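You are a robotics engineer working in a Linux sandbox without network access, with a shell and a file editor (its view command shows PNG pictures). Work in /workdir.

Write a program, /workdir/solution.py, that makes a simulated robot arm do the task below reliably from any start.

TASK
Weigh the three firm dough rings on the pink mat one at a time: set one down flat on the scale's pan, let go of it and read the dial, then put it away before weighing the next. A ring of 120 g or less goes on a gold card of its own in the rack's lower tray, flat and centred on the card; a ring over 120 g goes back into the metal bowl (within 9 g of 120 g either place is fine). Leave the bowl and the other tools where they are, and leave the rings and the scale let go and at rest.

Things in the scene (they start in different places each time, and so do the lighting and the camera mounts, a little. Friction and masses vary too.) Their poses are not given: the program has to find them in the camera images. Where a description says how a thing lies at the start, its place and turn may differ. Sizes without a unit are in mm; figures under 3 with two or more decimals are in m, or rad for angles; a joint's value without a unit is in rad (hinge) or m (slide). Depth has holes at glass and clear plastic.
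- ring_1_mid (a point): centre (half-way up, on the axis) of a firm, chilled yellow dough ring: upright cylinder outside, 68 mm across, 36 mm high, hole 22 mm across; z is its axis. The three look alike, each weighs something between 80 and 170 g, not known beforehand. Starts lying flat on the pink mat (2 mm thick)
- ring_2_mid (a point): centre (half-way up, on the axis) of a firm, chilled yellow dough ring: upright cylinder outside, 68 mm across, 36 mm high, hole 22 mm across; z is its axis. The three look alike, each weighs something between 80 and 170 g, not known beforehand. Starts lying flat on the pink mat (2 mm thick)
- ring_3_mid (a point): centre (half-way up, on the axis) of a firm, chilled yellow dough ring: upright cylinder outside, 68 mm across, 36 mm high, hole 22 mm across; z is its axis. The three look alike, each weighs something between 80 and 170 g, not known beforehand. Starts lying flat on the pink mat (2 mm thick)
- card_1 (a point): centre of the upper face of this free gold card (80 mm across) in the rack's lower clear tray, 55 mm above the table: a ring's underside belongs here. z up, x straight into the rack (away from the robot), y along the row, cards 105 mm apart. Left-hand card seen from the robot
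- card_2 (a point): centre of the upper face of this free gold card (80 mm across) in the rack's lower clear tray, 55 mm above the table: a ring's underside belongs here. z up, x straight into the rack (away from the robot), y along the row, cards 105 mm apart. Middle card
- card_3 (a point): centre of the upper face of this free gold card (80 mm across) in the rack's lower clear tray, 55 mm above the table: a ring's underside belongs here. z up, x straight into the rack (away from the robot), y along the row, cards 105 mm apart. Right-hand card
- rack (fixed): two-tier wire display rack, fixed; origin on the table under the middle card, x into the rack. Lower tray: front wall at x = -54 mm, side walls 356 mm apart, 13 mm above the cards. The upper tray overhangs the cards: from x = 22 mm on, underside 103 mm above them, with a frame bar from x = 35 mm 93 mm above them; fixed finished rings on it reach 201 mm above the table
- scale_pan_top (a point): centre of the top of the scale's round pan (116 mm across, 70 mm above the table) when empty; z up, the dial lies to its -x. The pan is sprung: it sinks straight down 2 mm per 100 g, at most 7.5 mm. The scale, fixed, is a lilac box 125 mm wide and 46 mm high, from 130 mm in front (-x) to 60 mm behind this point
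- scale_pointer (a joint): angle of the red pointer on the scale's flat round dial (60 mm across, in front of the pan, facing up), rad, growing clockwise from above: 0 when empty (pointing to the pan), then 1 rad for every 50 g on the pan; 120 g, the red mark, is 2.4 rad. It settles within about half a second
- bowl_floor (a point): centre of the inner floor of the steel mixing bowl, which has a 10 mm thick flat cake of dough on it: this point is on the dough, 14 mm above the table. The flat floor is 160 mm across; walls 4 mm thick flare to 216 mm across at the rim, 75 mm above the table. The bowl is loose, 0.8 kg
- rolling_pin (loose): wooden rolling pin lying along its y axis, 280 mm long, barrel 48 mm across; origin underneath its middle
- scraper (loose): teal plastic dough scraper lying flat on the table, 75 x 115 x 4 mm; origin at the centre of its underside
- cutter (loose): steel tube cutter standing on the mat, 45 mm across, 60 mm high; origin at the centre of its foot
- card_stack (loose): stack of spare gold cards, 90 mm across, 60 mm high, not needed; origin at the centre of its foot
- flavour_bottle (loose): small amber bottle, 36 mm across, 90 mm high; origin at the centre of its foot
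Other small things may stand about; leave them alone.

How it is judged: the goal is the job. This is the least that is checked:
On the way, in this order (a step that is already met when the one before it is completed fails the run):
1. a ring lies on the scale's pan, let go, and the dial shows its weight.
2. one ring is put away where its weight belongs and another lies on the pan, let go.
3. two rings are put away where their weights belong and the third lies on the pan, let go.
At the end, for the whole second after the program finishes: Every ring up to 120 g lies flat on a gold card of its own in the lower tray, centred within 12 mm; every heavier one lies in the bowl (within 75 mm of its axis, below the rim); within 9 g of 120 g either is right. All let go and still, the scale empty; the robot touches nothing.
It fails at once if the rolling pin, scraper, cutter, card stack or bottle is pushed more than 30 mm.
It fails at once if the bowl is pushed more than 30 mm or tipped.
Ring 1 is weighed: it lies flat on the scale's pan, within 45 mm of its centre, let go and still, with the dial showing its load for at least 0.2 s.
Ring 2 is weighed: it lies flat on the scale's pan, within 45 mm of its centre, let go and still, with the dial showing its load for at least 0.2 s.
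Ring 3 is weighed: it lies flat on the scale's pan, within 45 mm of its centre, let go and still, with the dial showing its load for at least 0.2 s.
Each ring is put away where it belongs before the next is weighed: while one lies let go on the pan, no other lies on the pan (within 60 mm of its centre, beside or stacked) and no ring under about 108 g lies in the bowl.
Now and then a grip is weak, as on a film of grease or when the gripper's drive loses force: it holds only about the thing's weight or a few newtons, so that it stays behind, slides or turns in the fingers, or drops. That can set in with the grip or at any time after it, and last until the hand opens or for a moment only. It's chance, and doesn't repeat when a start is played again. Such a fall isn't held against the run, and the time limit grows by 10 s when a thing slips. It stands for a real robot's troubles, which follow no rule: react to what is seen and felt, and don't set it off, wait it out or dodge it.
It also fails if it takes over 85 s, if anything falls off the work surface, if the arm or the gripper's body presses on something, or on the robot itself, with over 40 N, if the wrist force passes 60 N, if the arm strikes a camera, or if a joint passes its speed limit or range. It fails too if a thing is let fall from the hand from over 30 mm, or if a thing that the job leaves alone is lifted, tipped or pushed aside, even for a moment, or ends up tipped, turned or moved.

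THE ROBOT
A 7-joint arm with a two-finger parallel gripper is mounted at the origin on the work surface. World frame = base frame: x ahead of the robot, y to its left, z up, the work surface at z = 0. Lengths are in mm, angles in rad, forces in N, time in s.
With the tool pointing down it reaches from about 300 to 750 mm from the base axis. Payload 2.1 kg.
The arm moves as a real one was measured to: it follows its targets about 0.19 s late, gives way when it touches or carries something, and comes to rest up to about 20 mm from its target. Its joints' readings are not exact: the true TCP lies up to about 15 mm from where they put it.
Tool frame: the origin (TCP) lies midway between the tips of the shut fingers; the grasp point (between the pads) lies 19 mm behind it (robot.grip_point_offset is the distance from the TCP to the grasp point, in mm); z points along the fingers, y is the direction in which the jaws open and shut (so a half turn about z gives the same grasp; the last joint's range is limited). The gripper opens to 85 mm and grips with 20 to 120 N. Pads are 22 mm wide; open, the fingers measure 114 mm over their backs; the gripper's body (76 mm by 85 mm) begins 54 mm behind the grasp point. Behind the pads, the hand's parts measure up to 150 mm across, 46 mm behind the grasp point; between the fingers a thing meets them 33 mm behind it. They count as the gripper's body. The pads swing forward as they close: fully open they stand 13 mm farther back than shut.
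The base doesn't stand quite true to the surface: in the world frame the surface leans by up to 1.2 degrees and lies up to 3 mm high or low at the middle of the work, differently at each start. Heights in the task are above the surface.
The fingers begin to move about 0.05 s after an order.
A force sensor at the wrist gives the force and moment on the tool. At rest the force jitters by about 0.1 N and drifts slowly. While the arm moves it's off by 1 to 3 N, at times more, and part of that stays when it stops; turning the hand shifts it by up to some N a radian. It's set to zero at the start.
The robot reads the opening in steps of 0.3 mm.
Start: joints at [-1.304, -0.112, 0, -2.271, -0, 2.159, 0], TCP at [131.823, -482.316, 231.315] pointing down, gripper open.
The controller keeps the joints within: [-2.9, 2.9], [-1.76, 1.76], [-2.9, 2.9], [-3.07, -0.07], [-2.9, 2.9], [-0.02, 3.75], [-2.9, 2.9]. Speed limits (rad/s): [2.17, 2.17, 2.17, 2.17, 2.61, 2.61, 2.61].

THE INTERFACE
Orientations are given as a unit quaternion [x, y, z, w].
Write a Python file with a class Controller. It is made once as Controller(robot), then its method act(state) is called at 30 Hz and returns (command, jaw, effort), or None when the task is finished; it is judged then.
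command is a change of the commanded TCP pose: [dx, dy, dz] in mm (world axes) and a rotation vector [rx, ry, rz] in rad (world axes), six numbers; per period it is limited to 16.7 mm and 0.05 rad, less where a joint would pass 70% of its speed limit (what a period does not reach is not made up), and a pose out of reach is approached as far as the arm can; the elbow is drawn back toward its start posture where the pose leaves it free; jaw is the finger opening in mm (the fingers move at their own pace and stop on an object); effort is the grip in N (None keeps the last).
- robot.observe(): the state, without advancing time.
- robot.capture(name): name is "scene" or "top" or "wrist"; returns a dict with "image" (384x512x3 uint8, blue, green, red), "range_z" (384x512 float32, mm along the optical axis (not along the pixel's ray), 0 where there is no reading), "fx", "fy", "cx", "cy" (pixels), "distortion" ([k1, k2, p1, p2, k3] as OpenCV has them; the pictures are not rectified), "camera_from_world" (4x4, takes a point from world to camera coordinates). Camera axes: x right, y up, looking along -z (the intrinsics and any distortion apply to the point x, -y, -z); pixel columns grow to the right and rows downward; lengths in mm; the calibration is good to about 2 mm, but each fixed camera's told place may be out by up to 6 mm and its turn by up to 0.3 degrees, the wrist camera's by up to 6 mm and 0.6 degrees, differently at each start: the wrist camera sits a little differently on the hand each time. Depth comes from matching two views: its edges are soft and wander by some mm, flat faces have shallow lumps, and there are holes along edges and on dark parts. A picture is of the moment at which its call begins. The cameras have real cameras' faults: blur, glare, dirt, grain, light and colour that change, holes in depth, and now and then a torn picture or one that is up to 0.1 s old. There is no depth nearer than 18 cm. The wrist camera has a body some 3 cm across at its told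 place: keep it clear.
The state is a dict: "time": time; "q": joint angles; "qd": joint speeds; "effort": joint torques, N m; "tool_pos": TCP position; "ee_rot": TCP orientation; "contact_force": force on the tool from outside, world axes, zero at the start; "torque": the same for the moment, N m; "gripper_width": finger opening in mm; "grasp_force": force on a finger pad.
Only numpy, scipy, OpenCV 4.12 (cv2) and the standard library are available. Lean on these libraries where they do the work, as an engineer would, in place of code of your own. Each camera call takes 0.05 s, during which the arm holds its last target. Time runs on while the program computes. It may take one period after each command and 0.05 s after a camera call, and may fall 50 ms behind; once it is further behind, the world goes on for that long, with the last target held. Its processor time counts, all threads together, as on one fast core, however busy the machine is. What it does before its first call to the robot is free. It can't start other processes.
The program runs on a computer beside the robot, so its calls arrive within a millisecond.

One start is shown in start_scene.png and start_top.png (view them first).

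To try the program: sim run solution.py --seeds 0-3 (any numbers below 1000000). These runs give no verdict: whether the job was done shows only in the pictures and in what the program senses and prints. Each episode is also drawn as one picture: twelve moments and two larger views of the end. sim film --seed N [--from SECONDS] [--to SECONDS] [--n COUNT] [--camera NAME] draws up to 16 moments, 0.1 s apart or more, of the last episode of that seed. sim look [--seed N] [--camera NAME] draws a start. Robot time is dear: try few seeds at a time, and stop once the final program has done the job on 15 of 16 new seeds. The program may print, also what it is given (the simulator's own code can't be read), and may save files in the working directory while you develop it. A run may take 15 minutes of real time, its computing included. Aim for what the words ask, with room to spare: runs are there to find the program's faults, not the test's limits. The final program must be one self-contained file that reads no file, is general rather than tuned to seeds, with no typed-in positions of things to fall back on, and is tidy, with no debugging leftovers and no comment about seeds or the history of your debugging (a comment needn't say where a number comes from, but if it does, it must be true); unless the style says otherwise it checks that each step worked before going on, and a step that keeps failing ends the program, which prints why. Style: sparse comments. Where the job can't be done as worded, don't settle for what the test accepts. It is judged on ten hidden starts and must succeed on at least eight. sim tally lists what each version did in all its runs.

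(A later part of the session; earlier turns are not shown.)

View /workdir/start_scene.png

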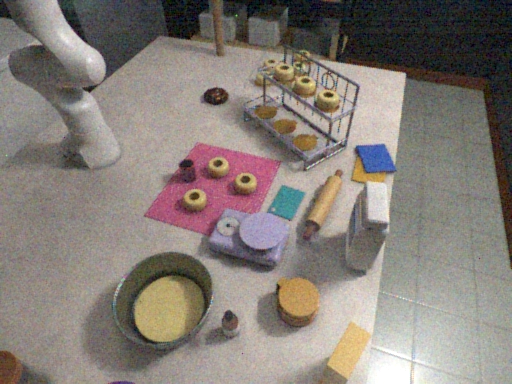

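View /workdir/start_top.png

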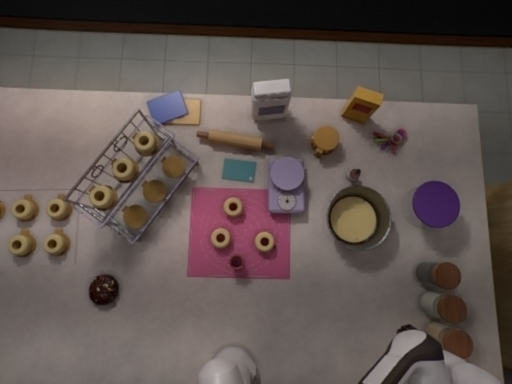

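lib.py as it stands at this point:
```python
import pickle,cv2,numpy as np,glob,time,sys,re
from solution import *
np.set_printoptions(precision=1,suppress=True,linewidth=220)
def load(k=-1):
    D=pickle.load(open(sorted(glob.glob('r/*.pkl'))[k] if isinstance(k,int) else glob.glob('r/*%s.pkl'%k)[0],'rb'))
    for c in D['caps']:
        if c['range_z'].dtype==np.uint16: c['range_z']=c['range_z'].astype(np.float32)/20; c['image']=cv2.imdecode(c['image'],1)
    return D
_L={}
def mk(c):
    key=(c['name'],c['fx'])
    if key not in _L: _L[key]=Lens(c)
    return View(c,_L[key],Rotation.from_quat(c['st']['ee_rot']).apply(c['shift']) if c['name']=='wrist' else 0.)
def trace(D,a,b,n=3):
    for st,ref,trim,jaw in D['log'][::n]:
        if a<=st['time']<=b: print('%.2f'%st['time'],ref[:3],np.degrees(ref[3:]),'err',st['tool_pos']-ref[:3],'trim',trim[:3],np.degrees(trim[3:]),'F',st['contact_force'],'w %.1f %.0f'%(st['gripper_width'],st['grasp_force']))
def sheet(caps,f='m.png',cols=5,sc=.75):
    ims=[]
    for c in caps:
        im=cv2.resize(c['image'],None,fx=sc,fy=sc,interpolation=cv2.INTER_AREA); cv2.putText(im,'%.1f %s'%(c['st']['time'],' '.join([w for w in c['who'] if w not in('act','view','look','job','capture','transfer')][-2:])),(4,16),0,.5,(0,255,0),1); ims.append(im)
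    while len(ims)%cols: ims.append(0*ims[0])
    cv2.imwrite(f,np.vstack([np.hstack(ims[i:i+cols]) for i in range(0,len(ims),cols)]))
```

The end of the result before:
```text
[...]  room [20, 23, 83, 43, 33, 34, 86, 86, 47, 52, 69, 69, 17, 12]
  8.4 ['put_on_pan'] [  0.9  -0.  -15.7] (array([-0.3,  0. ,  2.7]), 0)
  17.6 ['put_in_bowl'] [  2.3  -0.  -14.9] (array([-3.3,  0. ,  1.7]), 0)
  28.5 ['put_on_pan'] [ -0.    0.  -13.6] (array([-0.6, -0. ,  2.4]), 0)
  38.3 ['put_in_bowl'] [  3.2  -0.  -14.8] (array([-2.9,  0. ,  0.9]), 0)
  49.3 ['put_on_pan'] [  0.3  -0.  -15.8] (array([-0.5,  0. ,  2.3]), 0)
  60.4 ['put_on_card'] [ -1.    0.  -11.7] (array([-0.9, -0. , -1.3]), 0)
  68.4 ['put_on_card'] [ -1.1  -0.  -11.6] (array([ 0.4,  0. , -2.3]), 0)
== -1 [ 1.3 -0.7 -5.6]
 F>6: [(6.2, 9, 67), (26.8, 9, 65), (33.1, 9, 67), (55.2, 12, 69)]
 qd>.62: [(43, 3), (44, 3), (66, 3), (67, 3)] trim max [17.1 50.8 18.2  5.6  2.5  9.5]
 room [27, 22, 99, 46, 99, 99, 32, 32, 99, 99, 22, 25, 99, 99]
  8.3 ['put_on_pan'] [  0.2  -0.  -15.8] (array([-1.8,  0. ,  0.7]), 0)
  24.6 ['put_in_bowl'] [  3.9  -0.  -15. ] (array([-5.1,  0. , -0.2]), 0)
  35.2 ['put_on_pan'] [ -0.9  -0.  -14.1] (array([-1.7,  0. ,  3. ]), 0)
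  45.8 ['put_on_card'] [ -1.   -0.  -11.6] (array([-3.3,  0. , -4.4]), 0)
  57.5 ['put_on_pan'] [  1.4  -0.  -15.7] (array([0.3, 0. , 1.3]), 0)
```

```bash
cd /workdir; python3 -c "
from lib import *
D=load(-2)
for st,ref,trim,jaw in D['log'][::4]:
    if 56<st['time']<65: print('%.2f'%st['time'],ref[:3],np.degrees(ref[3:]),'err',st['tool_pos']-ref[:3],'trim',trim[:3],np.degrees(trim[3:]),'q',st['q'].round(2).tolist(),st['qd'])
D=load(-1)
for st,ref,trim,jaw in D['log'][::4]:
    if 64.5<st['time']<68: print('%.2f'%st['time'],ref[:3],np.degrees(ref[3:]),'err',st['tool_pos']-ref[:3],'trim',trim[:3],np.degrees(trim[3:]),'q',st['q'].round(2).tolist(),st['qd'])
trace(D,15,24,4)
"
```

```text
56.11 [ 684.3 -187.    80.8] [-15.3  33. ] err [-17.2   4.9  20.1] trim [-4.5  2.5 10.4] [-0.3 -0.9  0.3] q [-0.26, 0.43, -0.01, -2.2, -0.04, 3.2, 0.04] [-0.   0.3  0.   0.2  0.   0.1 -0. ]
56.24 [ 684.3 -187.    80.8] [-15.3  33. ] err [-12.7   3.7   9. ] trim [-3.   2.  10.3] [-0.3 -1.   0.4] q [-0.26, 0.47, -0.01, -2.18, -0.04, 3.22, 0.04] [-0.   0.2  0.   0.1 -0.   0.1 -0. ]
56.38 [ 684.3 -187.    80.8] [-15.3  33. ] err [-10.7   2.9   3.2] trim [-0.5  1.3  9.9] [-0.3 -1.1  0.4] q [-0.26, 0.49, -0.01, -2.17, -0.04, 3.23, 0.04] [-0.   0.1  0.   0.  -0.   0.  -0. ]
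56.51 [ 684.3 -187.    80.8] [-15.3  33. ] err [-8.7  2.3  3.3] trim [2.  0.6 9.1] [-0.4 -1.1  0.5] q [-0.27, 0.49, -0.01, -2.16, -0.03, 3.23, 0.04] [-0.  0.  0.  0. -0.  0. -0.]
56.64 [ 684.3 -187.    80.8] [-15.3  33. ] err [-6.   1.6  5.1] trim [3.9 0.2 7.9] [-0.4 -1.1  0.5] q [-0.27, 0.49, -0.0, -2.16, -0.04, 3.23, 0.03] [-0.   0.   0.   0.1  0.   0.  -0. ]
56.77 [ 684.3 -187.    80.8] [-15.3  33. ] err [-3.8  1.   5.3] trim [ 5.1 -0.2  6.5] [-0.3 -1.1  0.5] q [-0.27, 0.5, -0.0, -2.15, -0.04, 3.23, 0.03] [-0.   0.   0.   0.1 -0.  -0.  -0. ]
56.91 [ 684.3 -187.    80.8] [-15.3  33. ] err [-2.2  0.6  4. ] trim [ 5.5 -0.3  5.8] [-0.3 -1.1  0.6] q [-0.27, 0.5, -0.0, -2.14, -0.04, 3.23, 0.03] [-0.   0.1  0.   0.  -0.  -0.  -0. ]
57.04 [ 684.3 -187.    80.8] [-15.3  33. ] err [-1.1  0.4  2.3] trim [ 5.5 -0.3  5.8] [-0.3 -1.1  0.6] q [-0.27, 0.51, -0.0, -2.14, -0.04, 3.23, 0.03] [-0.  0.  0.  0. -0. -0. -0.]
57.17 [ 684.3 -187.    80.8] [-15.3  33. ] err [-0.3  0.4  1.9] trim [ 5.5 -0.3  5.8] [-0.3 -1.1  0.6] q [-0.27, 0.51, -0.0, -2.13, -0.04, 3.23, 0.03] [-0.  0. -0.  0.  0. -0. -0.]
57.31 [ 684.3 -187.    81.4] [-15.3  33. ] err [-0.1  0.3  1.5] trim [ 5.5 -0.3  5.7] [-0.3 -1.1  0.6] q [-0.27, 0.51, -0.0, -2.13, -0.04, 3.23, 0.03] [-0. -0.  0.  0.  0. -0. -0.]
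57.44 [ 684.3 -187.    94.9] [-15.3  33. ] err [  0.    0.3 -11.9] trim [ 5.5 -0.4  5.2] [-0.3 -1.   0.5] q [-0.27, 0.51, -0.0, -2.13, -0.04, 3.23, 0.03] [-0.  0.  0.  0.  0. -0. -0.]
57.58 [ 684.2 -186.7  114. ] [-15.2  33. ] err [  1.2  -0.4 -28.8] trim [ 5.4 -0.4  5. ] [-0.3 -1.   0.5] q [-0.27, 0.51, 0.0, -2.13, -0.04, 3.23, 0.03] [-0.  -0.1  0.  -0.  -0.   0.  -0. ]
57.71 [ 681.4 -177.7  122.1] [-13.6  33. ] err [  6.7 -10.  -26. ] trim [ 4.8 -0.4  5.2] [-0.2 -0.9  0.5] q [-0.28, 0.49, 0.0, -2.13, -0.04, 3.22, 0.03] [-0.  -0.2  0.  -0.   0.  -0.2 -0. ]
57.84 [ 675.  -157.5  125. ] [-9.9 33. ] err [ 15.7 -27.5 -12.7] trim [ 4.1 -0.8  5.5] [-0.2 -0.7  0.5] q [-0.29, 0.46, 0.02, -2.13, -0.04, 3.19, 0.02] [-0.2 -0.3  0.3 -0.1 -0.  -0.1 -0.2]
57.98 [ 665.4 -127.3  129.3] [-4.3 33. ] err [ 22.1 -43.7  -6.7] trim [ 3.5 -0.9  5.6] [-0.2 -0.7  0.5] q [-0.34, 0.42, 0.09, -2.16, -0.04, 3.19, -0.02] [-0.5 -0.3  0.7 -0.3  0.  -0.  -0.4]
58.11 [653.3 -89.2 134.7] [ 2.7 33. ] err [ 24.3 -55.4  -8.8] trim [ 3.3 -1.   5.6] [-0.2 -0.6  0.5] q [-0.44, 0.39, 0.21, -2.21, -0.04, 3.19, -0.09] [-1.  -0.2  1.2 -0.4  0.  -0.  -0.6]
58.24 [639.6 -45.9 140.9] [10.6 33. ] err [ 26.2 -65.4 -10.4] trim [ 3.2 -1.   5.6] [-0.2 -0.6  0.5] q [-0.58, 0.36, 0.39, -2.27, -0.03, 3.19, -0.17] [-1.2 -0.2  1.5 -0.4  0.  -0.  -0.7]
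58.38 [625.2  -0.5 147.4] [19. 33.] err [ 28.9 -78.5  -9.3] trim [ 3.2 -1.   5.6] [-0.2 -0.6  0.5] q [-0.75, 0.34, 0.59, -2.33, -0.02, 3.18, -0.26] [-1.2 -0.1  1.5 -0.4  0.1 -0.1 -0.7]
58.51 [611.1  44.  153.7] [27.1 33. ] err [ 30.7 -90.4  -8.1] trim [ 3.2 -1.   5.6] [-0.2 -0.6  0.5] q [-0.91, 0.33, 0.79, -2.38, -0.02, 3.17, -0.35] [-1.2 -0.   1.5 -0.3  0.  -0.2 -0.7]
58.64 [598.3  84.4 159.5] [34.6 33. ] err [ 29.5 -94.4  -6.6] trim [ 3.2 -1.   5.5] [-0.3 -0.6  0.6] q [-1.07, 0.33, 0.99, -2.42, -0.02, 3.14, -0.44] [-1.1 -0.   1.4 -0.3  0.  -0.3 -0.6]
58.77 [587.6 117.9 164.2] [40.7 33. ] err [ 24.7 -89.6  -4.6] trim [ 3.2 -1.   5.4] [-0.3 -0.6  0.6] q [-1.19, 0.33, 1.16, -2.45, -0.02, 3.1, -0.52] [-0.7  0.   1.1 -0.2  0.  -0.3 -0.5]
58.91 [579.9 142.2 167.7] [45.2 33. ] err [ 19.1 -78.   -3.6] trim [ 3.2 -1.   5.3] [-0.3 -0.6  0.7] q [-1.25, 0.33, 1.28, -2.47, -0.02, 3.06, -0.58] [-0.3  0.1  0.7 -0.1 -0.  -0.3 -0.4]
59.04 [575.7 155.6 169.6] [47.7 33. ] err [ 13.8 -61.9  -2.5] trim [ 3.3 -0.9  5.2] [-0.3 -0.6  0.9] q [-1.27, 0.34, 1.34, -2.48, -0.03, 3.03, -0.62] [-0.1  0.1  0.3 -0.  -0.1 -0.2 -0.3]
59.17 [574.9 158.  170. ] [48.1 33. ] err [  8.6 -44.7  -1.3] trim [ 3.5 -0.6  5. ] [-0.3 -0.6  1.1] q [-1.27, 0.36, 1.37, -2.48, -0.04, 3.01, -0.65] [ 0.   0.1  0.1 -0.  -0.  -0.1 -0.2]
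59.31 [574.9 158.  170. ] [48.1 33. ] err [  5.9 -37.1  -1.4] trim [3.7 1.3 4.7] [-0.2 -0.6  1.8] q [-1.27, 0.37, 1.38, -2.48, -0.04, 3.01, -0.67] [-0.   0.1  0.   0.  -0.  -0.  -0.1]
59.44 [574.9 158.  170. ] [48.1 33. ] err [  4.8 -35.5  -2.4] trim [2.9 8.8 5. ] [-0.1 -0.6  2.9] q [-1.27, 0.38, 1.38, -2.48, -0.04, 3.0, -0.69] [-0.   0.1 -0.  -0.   0.  -0.  -0.1]
59.58 [574.9 158.  170. ] [48.1 33. ] err [  3.5 -33.7  -3.5] trim [ 1.8 18.   5.8] [-0.  -0.6  4. ] q [-1.27, 0.38, 1.38, -2.48, -0.04, 3.0, -0.71] [ 0.   0.1  0.   0.  -0.  -0.  -0.1]
59.71 [574.9 158.  170. ] [48.1 33. ] err [  2.5 -28.4  -3.6] trim [ 1.  26.2  6.8] [ 0.  -0.5  4.8] q [-1.27, 0.39, 1.38, -2.48, -0.04, 2.99, -0.72] [ 0.1  0.   0.   0.  -0.  -0.  -0.1]
59.84 [574.9 158.  170. ] [48.1 33. ] err [  1.6 -19.4  -2.6] trim [ 0.5 32.3  7.6] [ 0.1 -0.5  5.4] q [-1.25, 0.4, 1.38, -2.47, -0.04, 2.99, -0.72] [ 0.1  0.  -0.   0.   0.  -0.  -0. ]
59.98 [574.9 158.  170. ] [48.1 33. ] err [  0.8 -10.6  -1.3] trim [ 0.3 36.   8.1] [ 0.1 -0.5  5.9] q [-1.24, 0.4, 1.38, -2.47, -0.04, 2.99, -0.72] [ 0.1 -0.   0.   0.   0.  -0.  -0. ]
60.11 [574.9 158.  170. ] [48.1 33. ] err [ 0.3 -4.6 -0.2] trim [ 0.1 37.7  8.2] [ 0.1 -0.5  6.2] q [-1.23, 0.4, 1.38, -2.46, -0.04, 2.98, -0.73] [ 0.1 -0.  -0.   0.   0.  -0.  -0. ]
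60.24 [574.9 158.  170. ] [48.1 33. ] err [ 0.1 -1.8  0.4] trim [ 0.1 38.4  8.2] [ 0.1 -0.4  6.3] q [-1.22, 0.4, 1.38, -2.46, -0.04, 2.98, -0.73] [ 0.  0. -0.  0.  0. -0. -0.]
60.42 [578.  160.7 165.5] [48.1 33. ] err [-2.9 -3.7  5.1] trim [ 0.1 38.8  8. ] [ 0.2 -0.4  6.4] q [-1.22, 0.4, 1.38, -2.46, -0.04, 2.98, -0.74] [ 0.  0. -0.  0.  0. -0. -0.]
60.56 [589.8 171.3 148.1] [48.1 33. ] err [-12.5 -14.1  20.4] trim [-0.1 39.   7.9] [ 0.2 -0.3  6.5] q [-1.19, 0.4, 1.36, -2.45, -0.04, 2.97, -0.74] [ 0.6  0.  -0.6  0.2 -0.  -0.  -0. ]
60.69 [605.2 185.2 125.2] [48.1 33. ] err [-16.4 -23.6  31.8] trim [-0.8 39.8  8. ] [ 0.3 -0.4  6.5] q [-1.06, 0.41, 1.23, -2.4, -0.04, 2.98, -0.74] [ 1.3  0.2 -1.2  0.4 -0.   0.1  0. ]
60.83 [617.1 195.9 107.7] [48.2 33. ] err [-11.4 -21.   32.5] trim [-2.  40.4  7.6] [ 0.4 -0.4  6.5] q [-0.87, 0.45, 1.06, -2.34, -0.05, 3.0, -0.74] [ 1.4  0.4 -1.2  0.5 -0.   0.2  0. ]
60.96 [622.7 201.4  97.4] [48.2 33. ] err [-5.6 -9.2 22.2] trim [-3.  40.5  7. ] [ 0.4 -0.5  6.4] q [-0.71, 0.51, 0.94, -2.29, -0.05, 3.02, -0.74] [ 0.9  0.4 -0.7  0.3  0.   0.2  0. ]
61.09 [625.7 204.8  90.5] [48.2 33. ] err [-5.4 -0.  11.8] trim [-3.2 39.8  6.5] [ 0.4 -0.6  6.2] q [-0.63, 0.55, 0.87, -2.26, -0.05, 3.05, -0.74] [ 0.4  0.2 -0.4  0.1  0.   0.2  0. ]
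61.23 [625.7 204.8  90.5] [48.2 33. ] err [-3.8  4.3  0.7] trim [-2.5 38.7  6.4] [ 0.3 -0.7  6. ] q [-0.59, 0.57, 0.83, -2.25, -0.05, 3.07, -0.74] [ 0.2  0.1 -0.2  0.   0.   0.1  0. ]
61.36 [625.7 204.8  90.5] [48.2 33. ] err [-3.2  4.1 -2.7] trim [-1.5 37.6  6.8] [ 0.2 -0.9  5.8] q [-0.58, 0.58, 0.82, -2.25, -0.05, 3.08, -0.74] [ 0.  0. -0. -0.  0.  0.  0.]
61.49 [625.7 204.8  90.5] [48.2 33. ] err [-1.6  2.2 -2.4] trim [-0.9 36.8  7.4] [ 0.1 -1.   5.7] q [-0.58, 0.58, 0.82, -2.25, -0.05, 3.09, -0.74] [-0.  0. -0. -0.  0.  0.  0.]
61.62 [625.7 204.8  90.5] [48.2 33. ] err [-0.6  1.  -2.3] trim [-0.7 36.5  8.1] [-0.1 -1.1  5.6] q [-0.58, 0.58, 0.82, -2.25, -0.05, 3.09, -0.74] [ 0. -0. -0.  0.  0.  0. -0.]
61.76 [625.7 204.8  81.6] [48.2 33. ] err [0.2 0.6 6.5] trim [-0.7 36.5  8.1] [-0.1 -1.1  5.6] q [-0.58, 0.58, 0.81, -2.25, -0.05, 3.09, -0.74] [ 0.1  0.  -0.1  0.   0.   0.  -0. ]
61.89 [625.7 204.8  76.5] [48.2 33. ] err [ 1.  -0.6  8.6] trim [-0.7 36.5  8.1] [-0.1 -1.1  5.6] q [-0.56, 0.58, 0.8, -2.24, -0.05, 3.1, -0.74] [ 0.2  0.  -0.2  0.   0.   0.1  0. ]
62.02 [625.7 204.8  73.1] [48.2 33. ] err [ 0.5 -0.7  7.6] trim [-0.7 36.5  8.1] [-0.1 -1.1  5.6] q [-0.54, 0.58, 0.78, -2.24, -0.04, 3.11, -0.74] [ 0.1  0.  -0.1 -0.   0.   0.1  0. ]
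62.16 [625.7 204.8  69.6] [48.2 33. ] err [-0.1 -0.2  7.3] trim [-0.7 36.5  8.1] [-0.1 -1.1  5.6] q [-0.53, 0.59, 0.77, -2.24, -0.04, 3.12, -0.74] [ 0.1  0.  -0.1  0.   0.   0.1 -0. ]
62.29 [625.7 204.8  66.1] [48.2 33. ] err [ 0.6 -0.1  8.8] trim [-0.7 36.5  8.1] [-0.1 -1.1  5.6] q [-0.52, 0.59, 0.76, -2.24, -0.04, 3.13, -0.74] [ 0.   0.  -0.   0.   0.   0.1 -0. ]
62.42 [625.7 204.8  68.3] [48.2 33. ] err [1.7 0.1 6.5] trim [-0.7 36.5  8.1] [-0.1 -1.1  5.6] q [-0.52, 0.59, 0.76, -2.24, -0.04, 3.13, -0.74] [ 0.   0.  -0.   0.   0.   0.1 -0. ]
62.56 [625.7 204.8  68.3] [48.2 33. ] err [1.7 0.1 6.1] trim [-0.7 36.5  8.1] [-0.1 -1.1  5.6] q [-0.52, 0.59, 0.76, -2.24, -0.03, 3.14, -0.75] [ 0.  0. -0.  0.  0.  0. -0.]
62.69 [622.1 200.8  76.5] [48.2 33. ] err [ 5.3  3.8 -2.3] trim [-1.2 36.5  6.5] [-0.1 -1.1  5.6] q [-0.52, 0.59, 0.76, -2.24, -0.03, 3.14, -0.75] [ 0.  0.  0.  0.  0.  0. -0.]
62.83 [614.2 192.   94.8] [48.2 33. ] err [ 12.7  12.6 -19.5] trim [-1.8 36.3  5.6] [-0.2 -1.1  5.7] q [-0.53, 0.59, 0.77, -2.25, -0.02, 3.14, -0.76] [-0.3 -0.   0.3 -0.1  0.1  0.  -0.1]
62.96 [605.9 182.7 114.1] [48.2 33. ] err [ 15.5  20.2 -27.2] trim [-2.4 35.4  4.9] [-0.3 -1.   5.7] q [-0.6, 0.58, 0.83, -2.28, -0.01, 3.14, -0.77] [-0.8 -0.2  0.7 -0.3  0.1  0.  -0.1]
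63.09 [597.1 172.8 135.2] [48.2 33. ] err [ 18.4  20.2 -27.1] trim [-3.  34.4  4.2] [-0.6 -0.9  5.8] q [-0.72, 0.55, 0.94, -2.32, 0.0, 3.13, -0.79] [-1.  -0.3  0.9 -0.3  0.1 -0.2 -0.1]
63.23 [587.2 161.8 158.8] [48.2 33. ] err [ 20.2  19.1 -26.3] trim [-4.  33.7  3.4] [-0.9 -0.7  5.8] q [-0.86, 0.5, 1.06, -2.36, 0.03, 3.09, -0.81] [-1.2 -0.4  1.1 -0.3  0.2 -0.3 -0.2]
63.36 [581.  154.8 173.8] [48.2 33. ] err [ 15.7  15.  -14.2] trim [-5.2 32.9  2.5] [-1.2 -0.6  5.9] q [-1.04, 0.46, 1.23, -2.4, 0.05, 3.04, -0.83] [-1.4 -0.3  1.3 -0.3  0.2 -0.4 -0.1]
63.49 [580.4 154.2 175.2] [48.2 33. ] err [6.8 2.9 3.9] trim [-6.4 32.2  1.6] [-1.5 -0.4  5.9] q [-1.21, 0.42, 1.38, -2.43, 0.07, 2.98, -0.84] [-0.9 -0.3  0.7 -0.1  0.  -0.3 -0. ]
63.62 [580.4 154.2 175.2] [48.2 33. ] err [ 2.5 -5.5  5.2] trim [-7.5 32.7  0.9] [-1.6 -0.1  6. ] q [-1.25, 0.39, 1.41, -2.44, 0.07, 2.96, -0.84] [ 0.  -0.1 -0.  -0.   0.  -0.1  0. ]
63.76 [580.4 154.2 175.2] [48.2 33. ] err [-1.2 -4.9  2. ] trim [-7.6 34.   0.2] [-1.6 -0.   6. ] q [-1.25, 0.38, 1.41, -2.45, 0.07, 2.95, -0.84] [ 0.  -0.1 -0.  -0.   0.  -0.  -0. ]
63.89 [580.4 154.2 175.2] [48.2 33. ] err [-3.4 -3.3  0.5] trim [-6.9 35.  -0. ] [-1.6  0.1  6. ] q [-1.24, 0.37, 1.41, -2.45, 0.08, 2.95, -0.84] [ 0. -0.  0. -0.  0. -0. -0.]
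64.03 [580.4 154.2 175.2] [48.2 33. ] err [-4.1 -1.3  0.3] trim [-5.9 35.6 -0.1] [-1.6  0.1  6. ] q [-1.24, 0.37, 1.41, -2.45, 0.08, 2.95, -0.84] [ 0. -0. -0.  0.  0. -0. -0.]
64.26 [580.4 154.2 175.2] [48.2 33. ] err [-5.   0.1 -1.7] trim [-4.7 35.7 -0. ] [-1.5  0.1  6. ] q [-1.23, 0.37, 1.4, -2.45, 0.09, 2.95, -0.84] [ 0. -0. -0.  0.  0.  0. -0.]
64.44 [581.4 155.2 173. ] [48.2 33. ] err [-6.4 -1.1 -0.6] trim [-3.3 35.7  0.6] [-1.5  0.1  6. ] q [-1.22, 0.37, 1.4, -2.45, 0.09, 2.95, -0.84] [ 0. -0. -0.  0.  0. -0. -0.]
64.58 [588.9 162.9 156.7] [48.2 33. ] err [-12.9  -9.4  13.7] trim [-1.9 35.8  1.5] [-1.4  0.   6. ] q [-1.2, 0.37, 1.38, -2.45, 0.09, 2.95, -0.84] [ 0.4  0.  -0.5  0.1 -0.  -0.   0. ]
64.71 [600.2 174.3 132.3] [48.2 33. ] err [-16.1 -21.1  27.1] trim [-1.2 36.8  2.4] [-1.3 -0.1  6.1] q [-1.08, 0.37, 1.26, -2.42, 0.09, 2.95, -0.84] [ 1.3  0.1 -1.2  0.3 -0.1  0.1  0. ]
64.84 [609.4 183.7 112.2] [48.2 33. ] err [-10.7 -22.2  32.6] trim [-1.6 38.   2.8] [-1.1 -0.1  6. ] q [-0.9, 0.39, 1.09, -2.37, 0.07, 2.98, -0.84] [ 1.4  0.3 -1.2  0.4 -0.2  0.3  0.1]
64.97 [612.2 186.6 106.1] [48.2 33. ] err [-3.4 -9.9 19.7] trim [-2.4 38.6  2.7] [-0.9 -0.2  6. ] q [-0.74, 0.44, 0.95, -2.33, 0.06, 3.02, -0.82] [ 0.9  0.4 -0.8  0.2 -0.1  0.3  0.1]
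64.62 [ 666.5 -101.2   84.5] [-8.6 33. ] err [-15.7   1.7  17.7] trim [-15.5  44.2  17.5] [-0.5 -1.1  9.1] q [-0.15, 0.36, 0.02, -2.32, 0.11, 3.26, -0.1] [ 0.   0.3 -0.   0.2 -0.   0.1  0. ]
64.75 [ 666.5 -101.2   84.5] [-8.6 33. ] err [-11.8   1.    7.4] trim [-13.8  44.1  17.2] [-0.5 -1.2  9. ] q [-0.15, 0.4, 0.02, -2.3, 0.1, 3.27, -0.1] [ 0.   0.2 -0.   0.1 -0.   0.1  0. ]
64.88 [ 666.5 -101.2   84.5] [-8.6 33. ] err [-10.3   0.7   3.1] trim [-11.2  43.9  16.5] [-0.5 -1.2  9. ] q [-0.15, 0.41, 0.02, -2.3, 0.1, 3.28, -0.1] [ 0.  0. -0.  0. -0.  0.  0.]
65.02 [ 666.5 -101.2   84.5] [-8.6 33. ] err [-8.1  0.7  3.8] trim [-8.9 43.8 15.7] [-0.4 -1.3  8.9] q [-0.15, 0.41, 0.01, -2.29, 0.1, 3.28, -0.09] [ 0.  0. -0.  0. -0.  0.  0.]
65.15 [ 666.5 -101.2   84.5] [-8.6 33. ] err [-5.4  0.6  5.1] trim [-7.1 43.6 14.4] [-0.4 -1.3  8.9] q [-0.15, 0.42, 0.01, -2.28, 0.09, 3.28, -0.09] [ 0.  0. -0.  0. -0.  0.  0.]
65.28 [ 666.5 -101.2   84.5] [-8.6 33. ] err [-3.3  0.5  4.9] trim [-6.1 43.4 13. ] [-0.4 -1.2  8.8] q [-0.15, 0.42, 0.01, -2.28, 0.09, 3.28, -0.08] [ 0.  0. -0.  0. -0.  0.  0.]
65.42 [ 666.5 -101.2   84.5] [-8.6 33. ] err [-1.9  0.3  3.4] trim [-5.9 43.4 12.7] [-0.4 -1.2  8.8] q [-0.15, 0.43, 0.01, -2.27, 0.09, 3.28, -0.08] [ 0.  0. -0.  0. -0. -0.  0.]
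65.55 [ 666.5 -101.2   84.5] [-8.6 33. ] err [-0.9  0.3  2. ] trim [-5.9 43.4 12.7] [-0.4 -1.2  8.8] q [-0.15, 0.43, 0.01, -2.27, 0.09, 3.28, -0.08] [ 0.  0. -0.  0. -0.  0.  0.]
65.68 [ 666.5 -101.2   84.5] [-8.6 33. ] err [-0.3  0.2  2. ] trim [-5.9 43.4 12.7] [-0.4 -1.2  8.8] q [-0.15, 0.44, 0.01, -2.26, 0.08, 3.28, -0.07] [-0.  0. -0.  0. -0.  0.  0.]
65.82 [ 666.5 -101.2   87.1] [-8.6 33. ] err [-0.1  0.1 -0.4] trim [-5.9 43.4 12.4] [-0.4 -1.2  8.8] q [-0.15, 0.44, 0.01, -2.26, 0.08, 3.28, -0.07] [ 0. -0. -0. -0. -0.  0.  0.]
65.95 [ 666.5 -101.2  103.7] [-8.6 33. ] err [  0.1   0.  -16.8] trim [-5.8 43.4 12. ] [-0.4 -1.1  8.8] q [-0.15, 0.44, 0.01, -2.26, 0.08, 3.28, -0.07] [ 0. -0. -0.  0. -0. -0.  0.]
66.08 [665.9 -99.7 121.3] [-8.4 33. ] err [  2.2  -2.  -30.5] trim [-6.  43.4 12. ] [-0.3 -1.1  8.8] q [-0.14, 0.43, 0.0, -2.26, 0.08, 3.28, -0.07] [ 0.  -0.1 -0.   0.  -0.  -0.   0. ]
66.22 [660.8 -88.  126.5] [-6.3 33. ] err [ 10.  -13.8 -22.9] trim [-6.6 43.4 12.2] [-0.3 -0.9  8.8] q [-0.14, 0.4, -0.0, -2.26, 0.07, 3.26, -0.06] [ 0.  -0.3 -0.   0.  -0.  -0.2  0. ]
66.35 [650.9 -65.4 129.8] [-2.3 33. ] err [ 21.2 -31.3 -10.3] trim [-7.3 43.  12.5] [-0.2 -0.8  8.8] q [-0.14, 0.37, 0.0, -2.27, 0.07, 3.24, -0.06] [-0.1 -0.3  0.2 -0.1 -0.1 -0.1 -0. ]
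66.48 [637.  -33.6 134.6] [ 3.4 33. ] err [ 28.2 -43.5  -6.9] trim [-7.7 42.8 12.5] [-0.2 -0.8  8.8] q [-0.18, 0.33, 0.07, -2.3, 0.06, 3.23, -0.08] [-0.7 -0.3  0.9 -0.4 -0.   0.  -0.3]
66.62 [620.    5.  140.3] [10.3 33. ] err [ 31.6 -52.9  -9.7] trim [-7.9 42.7 12.5] [-0.3 -0.7  8.9] q [-0.31, 0.29, 0.23, -2.36, 0.06, 3.23, -0.13] [-1.1 -0.3  1.4 -0.4  0.  -0.  -0.4]
66.75 [601.3  47.8 146.6] [17.9 33. ] err [ 36.5 -69.2 -11.1] trim [-8.  42.7 12.5] [-0.3 -0.7  8.9] q [-0.47, 0.26, 0.43, -2.41, 0.06, 3.23, -0.19] [-1.3 -0.2  1.5 -0.3 -0.  -0.  -0.5]
66.88 [582.2  91.4 153.1] [25.7 33. ] err [ 43.7 -90.6 -11. ] trim [-8.1 42.7 12.5] [-0.3 -0.7  8.9] q [-0.64, 0.25, 0.63, -2.45, 0.06, 3.23, -0.25] [-1.3 -0.1  1.5 -0.3  0.  -0.  -0.4]
67.02 [564.1 132.7 159.3] [33.1 33. ] err [  50.3 -109.5  -11.5] trim [-8.1 42.7 12.5] [-0.3 -0.7  9. ] q [-0.82, 0.24, 0.83, -2.48, 0.06, 3.22, -0.3] [-1.3 -0.   1.5 -0.2  0.  -0.1 -0.4]
67.15 [552.  160.3 163.4] [38. 33.] err [  49.9 -111.9  -10.2] trim [-8.1 42.7 12.4] [-0.3 -0.7  9.1] q [-0.99, 0.24, 1.03, -2.51, 0.06, 3.2, -0.36] [-1.2 -0.   1.5 -0.2  0.  -0.2 -0.4]
15.00 [661.2 -99.   78.5] [-8.5  0. ] err [-3.3  1.   1.9] trim [-2.9  1.   5.5] [-0.5 -0.6  0.8] F [ 0.7 -0.4 -0.2] w 85.0 0
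15.13 [661.2 -99.   78.5] [-8.5  0. ] err [-2.7  0.8  2.1] trim [-2.2  0.7  4.9] [-0.6 -0.6  0.8] F [ 1.  -0.3 -0.1] w 85.0 0
15.27 [661.2 -99.   78.5] [-8.5  0. ] err [-2.5  0.6  2.2] trim [-1.5  0.6  4.4] [-0.7 -0.5  0.8] F [ 0.8 -0.4  0. ] w 85.0 0
15.40 [661.2 -99.   78.5] [-8.5  0. ] err [-2.5  0.5  2.2] trim [-0.8  0.4  3.8] [-0.7 -0.5  0.8] F [ 0.9 -0.6  0. ] w 85.0 0
15.53 [661.2 -99.   78.5] [-8.5  0. ] err [-2.5  0.5  2.2] trim [-0.8  0.4  3.8] [-0.7 -0.5  0.8] F [ 0.8 -0.5 -0.1] w 79.4 0
15.67 [661.2 -99.   78.5] [-8.5  0. ] err [-2.4  0.4  2.2] trim [-0.8  0.4  3.8] [-0.7 -0.5  0.8] F [ 1.  -0.3  0.1] w 66.9 0
15.80 [661.2 -99.   78.5] [-8.5  0. ] err [-2.4  0.4  2.2] trim [-0.8  0.4  3.8] [-0.7 -0.5  0.8] F [ 0.7 -0.2  0.4] w 65.1 66
15.93 [661.2 -99.   84.1] [-8.5  0. ] err [-2.4  0.4 -3.3] trim [-0.3  0.3  3.4] [-0.8 -0.5  0.8] F [ 0.7 -0.3  1. ] w 65.7 33
16.07 [661.2 -99.  102.7] [-8.5  0. ] err [ -2.3   0.4 -21.7] trim [0.3 0.2 3. ] [-0.8 -0.5  0.8] F [-0.1 -0.4 -0.6] w 66.0 11
16.20 [ 659.5 -102.4  117.3] [-8.8  0. ] err [  1.4   3.4 -30.4] trim [0.6 0.2 3.1] [-0.8 -0.4  0.7] F [-0. -0. -2.] w 66.0 9
16.33 [ 652.5 -117.3  118.3] [-10.3   0. ] err [  9.6  17.6 -16.8] trim [0.6 0.6 3.5] [-0.8 -0.3  0.7] F [ 1.5  0.5 -1.2] w 66.0 6
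16.47 [ 640.3 -142.9  118.1] [-12.8   0. ] err [20.7 36.1 -2.3] trim [0.4 1.  4. ] [-0.8 -0.2  0.7] F [0.  0.4 1. ] w 53.4 0
16.60 [ 624.  -177.2  117.7] [-16.1   0. ] err [29.9 52.1  3. ] trim [-0.   1.2  3.9] [-0.8 -0.1  0.6] F [ 2.2 -2.  -0. ] w 32.7 0
16.73 [ 619.4 -186.9  117.6] [-17.   0.] err [18.4 30.9  1.6] trim [-0.1  1.2  3.8] [-0.7 -0.1  0.6] F [ 1.4  1.  -0.8] w 15.5 0
16.87 [ 619.4 -186.9  117.6] [-17.   0.] err [ 2.7 -0.9 -0.2] trim [-0.1  1.2  3.8] [-0.7 -0.1  0.6] F [-0.4 -1.2  0.1] w 34.7 0
17.00 [ 619.4 -186.9  117.6] [-17.   0.] err [ -2.3 -10.8  -0.8] trim [-0.1  1.2  3.8] [-0.7 -0.1  0.6] F [ 0.1 -1.5  0.1] w 54.6 0
17.13 [ 619.4 -186.9  117.6] [-17.   0.] err [-1.9 -8.1 -1. ] trim [-0.1  1.2  3.8] [-0.7 -0.1  0.6] F [ 0.4 -0.5  0. ] w 73.6 0
17.27 [ 619.4 -186.9  123.5] [-17.   0.] err [-1.1 -5.3 -6.7] trim [0.2 2.3 4. ] [-0.5 -0.2  0.5] F [ 0.7 -0.5  0.1] w 85.0 0
17.40 [ 619.4 -186.9  144.8] [-17.   0.] err [ -0.9  -4.6 -26.8] trim [0.4 3.6 4.1] [-0.3 -0.3  0.3] F [ 0.8 -0.7 -0.8] w 85.0 0
17.53 [ 619.4 -186.9  168.1] [-17.   0.] err [ -0.4  -4.2 -39.9] trim [0.5 4.5 4.2] [-0.1 -0.3  0.2] F [ 0.2  0.8 -0.9] w 85.0 0
17.67 [ 619.4 -186.9  177.6] [-17.   0.] err [ -2.1  -2.7 -27.6] trim [0.8 5.2 4.3] [ 0.1 -0.3  0.1] F [ 1.8 -0.3 -0.5] w 85.0 0
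17.80 [ 619.4 -186.9  177.6] [-17.   0.] err [-3.5 -0.9 -4.8] trim [1.4 5.5 4.4] [ 0.3 -0.2 -0. ] F [ 0.5 -0.3  2.6] w 85.0 0
17.93 [ 619.4 -186.9  177.6] [-17.   0.] err [-2.8  0.1  4.9] trim [2.2 5.5 4. ] [ 0.5 -0.  -0.2] F [0.5 0.2 1.2] w 85.0 0
18.17 [ 620.3 -184.5  178.6] [-16.8   0. ] err [-5.1 -0.8  2.6] trim [3.1 5.3 2.8] [ 0.7  0.1 -0.3] F [ 1.  -0.4 -0. ] w 85.0 0
18.30 [ 626.8 -167.1  186. ] [-15.1   0. ] err [-11.7 -17.3  -5.8] trim [4.3 5.  2.2] [ 0.8  0.2 -0.4] F [ 0.  -1.5 -1. ] w 85.0 0
18.43 [ 637.  -139.9  197.6] [-12.5   0. ] err [-19.3 -36.9 -15.3] trim [5.1 4.8 1.9] [ 0.9  0.2 -0.4] F [-0.7 -1.2  0. ] w 85.0 0
18.57 [ 646.5 -114.6  208.3] [-10.1   0. ] err [-19.9 -42.3 -17.5] trim [5.5 4.7 1.8] [ 0.9  0.2 -0.4] F [-1.2 -0.9 -1. ] w 85.0 0
18.70 [ 651.1 -102.4  213.5] [-8.9  0. ] err [-11.3 -26.1 -10.2] trim [5.7 4.6 1.8] [ 0.9  0.3 -0.4] F [0.1 0.2 1.1] w 85.0 0
18.83 [ 651.2 -102.1  213.6] [-8.9  0. ] err [-0.5 -1.5 -0.3] trim [5.7 4.6 1.7] [ 0.8  0.3 -0.4] F [ 1.9  0.9 -0.6] w 85.0 0
18.97 [ 651.2 -102.1  213.6] [-8.9  0. ] err [4.3 7.7 3. ] trim [5.3 4.2 1.5] [ 0.7  0.4 -0.4] F [1.2 0.4 0.7] w 85.0 0
19.15 [ 651.2 -102.1  213.6] [-8.9  0. ] err [5.3 6.3 1. ] trim [4.1 2.5 1. ] [ 0.5  0.5 -0.5] F [ 1.  -0.4  0. ] w 85.0 0
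19.28 [ 651.3 -102.   212.9] [-8.9  0. ] err [5.  5.2 0.2] trim [2.7 1.  1.1] [ 0.3  0.6 -0.5] F [ 0.7 -0.4 -0.2] w 85.0 0
19.47 [ 653.4 -101.9  197.6] [-8.9  0. ] err [ 2.5  3.6 15. ] trim [ 1.5 -0.1  1.2] [ 0.1  0.6 -0.5] F [ 0.6 -0.3  0.3] w 85.0 0
19.60 [ 657.3 -101.6  168.5] [-8.8  0. ] err [-2.3  2.7 38.7] trim [ 0.6 -0.9  1.2] [-0.   0.7 -0.5] F [ 0.  -1.   1.9] w 85.0 0
19.73 [ 661.4 -101.3  138.6] [-8.7  0. ] err [-3.6  1.3 49.5] trim [ 0.1 -1.4  1.1] [-0.2  0.6 -0.5] F [-0.6 -1.1  0.5] w 85.0 0
19.87 [ 663.7 -101.1  121.2] [-8.7  0. ] err [-0.5 -0.2 35.4] trim [-0.4 -1.5  1. ] [-0.3  0.5 -0.5] F [ 1.4 -1.2  0.3] w 85.0 0
20.00 [ 663.9 -101.1  119.8] [-8.7  0. ] err [ 2.4 -1.   6.4] trim [-1.1 -1.4  0.9] [-0.4  0.4 -0.4] F [ 2.2 -1.1 -0.6] w 85.0 0
20.13 [ 663.9 -101.1  119.8] [-8.7  0. ] err [ 1.9 -1.1 -8.5] trim [-1.5 -1.1  1.3] [-0.5  0.2 -0.4] F [ 1.1  0.  -1.4] w 85.0 0
20.27 [ 663.9 -101.1  119.8] [-8.7  0. ] err [ 2.6 -1.3 -9. ] trim [-2.  -0.7  3.3] [-0.7 -0.  -0.4] F [ 1.2 -0.2 -0. ] w 85.0 0
20.40 [ 663.9 -101.1  119.8] [-8.7  0. ] err [ 4.  -1.3 -6.3] trim [-2.9 -0.4  5.3] [-0.8 -0.2 -0.4] F [ 1.3 -0.4 -0. ] w 85.0 0
20.53 [ 663.9 -101.1  119.8] [-8.7  0. ] err [ 4.2 -0.7 -3.3] trim [-4.  -0.1  6.5] [-0.9 -0.3 -0.4] F [ 0.8 -0.7  0.1] w 85.0 0
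20.67 [ 663.9 -101.1  119.8] [-8.7  0. ] err [ 3.4 -0.2 -1.2] trim [-5. -0.  7.] [-1.  -0.3 -0.4] F [ 0.7 -0.2  0.3] w 85.0 0
20.80 [ 663.9 -101.1  118.5] [-8.7  0. ] err [2.2 0.  1.2] trim [-5.7 -0.   7.1] [-1.1 -0.4 -0.4] F [ 0.6 -0.6  0.2] w 85.0 0
20.93 [ 663.9 -101.1  108.7] [-8.7  0. ] err [ 1.2 -0.  11. ] trim [-6.1 -0.   7.1] [-1.1 -0.4 -0.5] F [ 0.4 -0.3  0.1] w 85.0 0
21.07 [ 663.9 -101.1   94.1] [-8.7  0. ] err [ 0.4 -0.1 23. ] trim [-6.3 -0.   7. ] [-1.1 -0.4 -0.5] F [ 0.8 -0.2  0.5] w 85.0 0
21.20 [ 663.9 -101.1   81.8] [-8.7  0. ] err [-1.  -0.  27.6] trim [-6.2  0.   6.7] [-1.2 -0.4 -0.5] F [ 0.7 -0.   0.7] w 85.0 0
21.33 [ 663.9 -101.1   77.8] [-8.7  0. ] err [-2.4  0.2 18.1] trim [-5.8 -0.   6.4] [-1.2 -0.4 -0.6] F [ 0.4 -0.1 -0.5] w 85.0 0
21.47 [ 663.9 -101.1   77.8] [-8.7  0. ] err [-4.2  0.4  6. ] trim [-4.9 -0.1  5.8] [-1.2 -0.4 -0.6] F [ 0.8 -0.3 -0.3] w 85.0 0
21.60 [ 663.9 -101.1   77.8] [-8.7  0. ] err [-5.   0.5  1.7] trim [-3.7 -0.2  5.3] [-1.2 -0.4 -0.6] F [ 0.4 -0.4 -0.2] w 85.0 0
21.73 [ 663.9 -101.1   77.8] [-8.7  0. ] err [-4.5  0.5  1.9] trim [-2.4 -0.4  4.8] [-1.2 -0.5 -0.6] F [ 0.5 -0.2  0.2] w 85.0 0
21.87 [ 663.9 -101.1   77.8] [-8.7  0. ] err [-4.2  0.5  1.9] trim [-1.3 -0.5  4.3] [-1.2 -0.5 -0.6] F [ 0.7 -0.1  0.1] w 85.0 0
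22.00 [ 663.9 -101.1   77.8] [-8.7  0. ] err [-4.1  0.5  2. ] trim [-0.2 -0.6  3.7] [-1.2 -0.5 -0.6] F [ 0.7 -0.2  0.4] w 85.0 0
22.13 [ 663.9 -101.1   77.8] [-8.7  0. ] err [-4.1  0.4  2. ] trim [ 0.1 -0.7  3.6] [-1.2 -0.5 -0.6] F [ 0.7 -0.2  0.1] w 83.5 0
22.27 [ 663.9 -101.1   77.8] [-8.7  0. ] err [-4.   0.4  2. ] trim [ 0.1 -0.7  3.6] [-1.2 -0.5 -0.6] F [ 0.9 -0.2  0.1] w 68.9 0
22.40 [ 663.9 -101.1   77.8] [-8.7  0. ] err [-3.9  0.5  2. ] trim [ 0.1 -0.7  3.6] [-1.2 -0.5 -0.6] F [ 0.6 -0.1  0.8] w 65.4 66
22.53 [ 663.9 -101.1   80.3] [-8.7  0. ] err [-3.9  0.5 -0.5] trim [ 0.6 -0.7  3.3] [-1.2 -0.5 -0.6] F [0.8 0.1 0.6] w 65.4 66
22.67 [ 663.9 -101.1   96.9] [-8.7  0. ] err [ -3.8   0.5 -17. ] trim [ 1.6 -0.9  2.9] [-1.2 -0.5 -0.6] F [0.3 0.  0.2] w 65.4 66
22.80 [ 663.2 -102.6  114.4] [-8.8  0. ] err [ -1.1   1.6 -30.7] trim [ 2.3 -0.9  2.9] [-1.2 -0.4 -0.6] F [-0.3 -0.1 -1.5] w 65.1 67
22.93 [ 657.3 -114.5  117.7] [-10.   0.] err [  7.2  12.6 -21.7] trim [ 2.4 -0.6  3.3] [-1.1 -0.3 -0.6] F [ 1.1 -0.5 -1.9] w 65.1 67
23.07 [ 646.1 -137.6  117.5] [-12.2   0. ] err [18.4 29.9 -6.9] trim [2.3 0.2 4.1] [-1.1 -0.2 -0.6] F [ 0.6  0.4 -1.1] w 65.1 67
23.20 [ 630.4 -169.9  117.3] [-15.3   0. ] err [29.3 46.8  0.1] trim [1.8 0.4 4.3] [-1.  -0.1 -0.7] F [ 1.4  2.7 -0.9] w 65.1 67
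23.33 [ 611.4 -208.9  117. ] [-19.1   0. ] err [34.2 58.4 -0.1] trim [1.5 0.6 4.3] [-0.9 -0.1 -0.7] F [ 1.7  1.6 -2.6] w 65.1 67
23.47 [ 590.6 -251.5  116.7] [-23.2   0. ] err [34.9 63.  -1.6] trim [1.4 0.6 4.4] [-0.9 -0.1 -0.7] F [ 0.9  0.6 -1.4] w 65.1 67
23.60 [ 569.6 -294.4  116.3] [-27.4   0. ] err [33.8 62.8 -2. ] trim [1.3 0.7 4.4] [-0.8 -0.1 -0.7] F [ 0.3 -0.5 -2. ] w 65.1 67
23.73 [ 550.2 -334.3  116. ] [-31.3   0. ] err [31.  58.3 -1.8] trim [1.2 0.7 4.5] [-0.8 -0.1 -0.7] F [ 1.8 -1.2  0.2] w 65.1 67
23.87 [ 533.9 -367.8  115.8] [-34.5   0. ] err [25.5 50.  -1.2] trim [1.2 0.7 4.5] [-0.8 -0.1 -0.7] F [ 1.2 -1.3 -0.3] w 65.1 67
24.00 [ 521.8 -392.5  115.6] [-36.9   0. ] err [16.3 38.8 -0.2] trim [1.2 0.7 4.6] [-0.7 -0.2 -0.7] F [ 0.1 -0.8 -1.7] w 65.1 67
```

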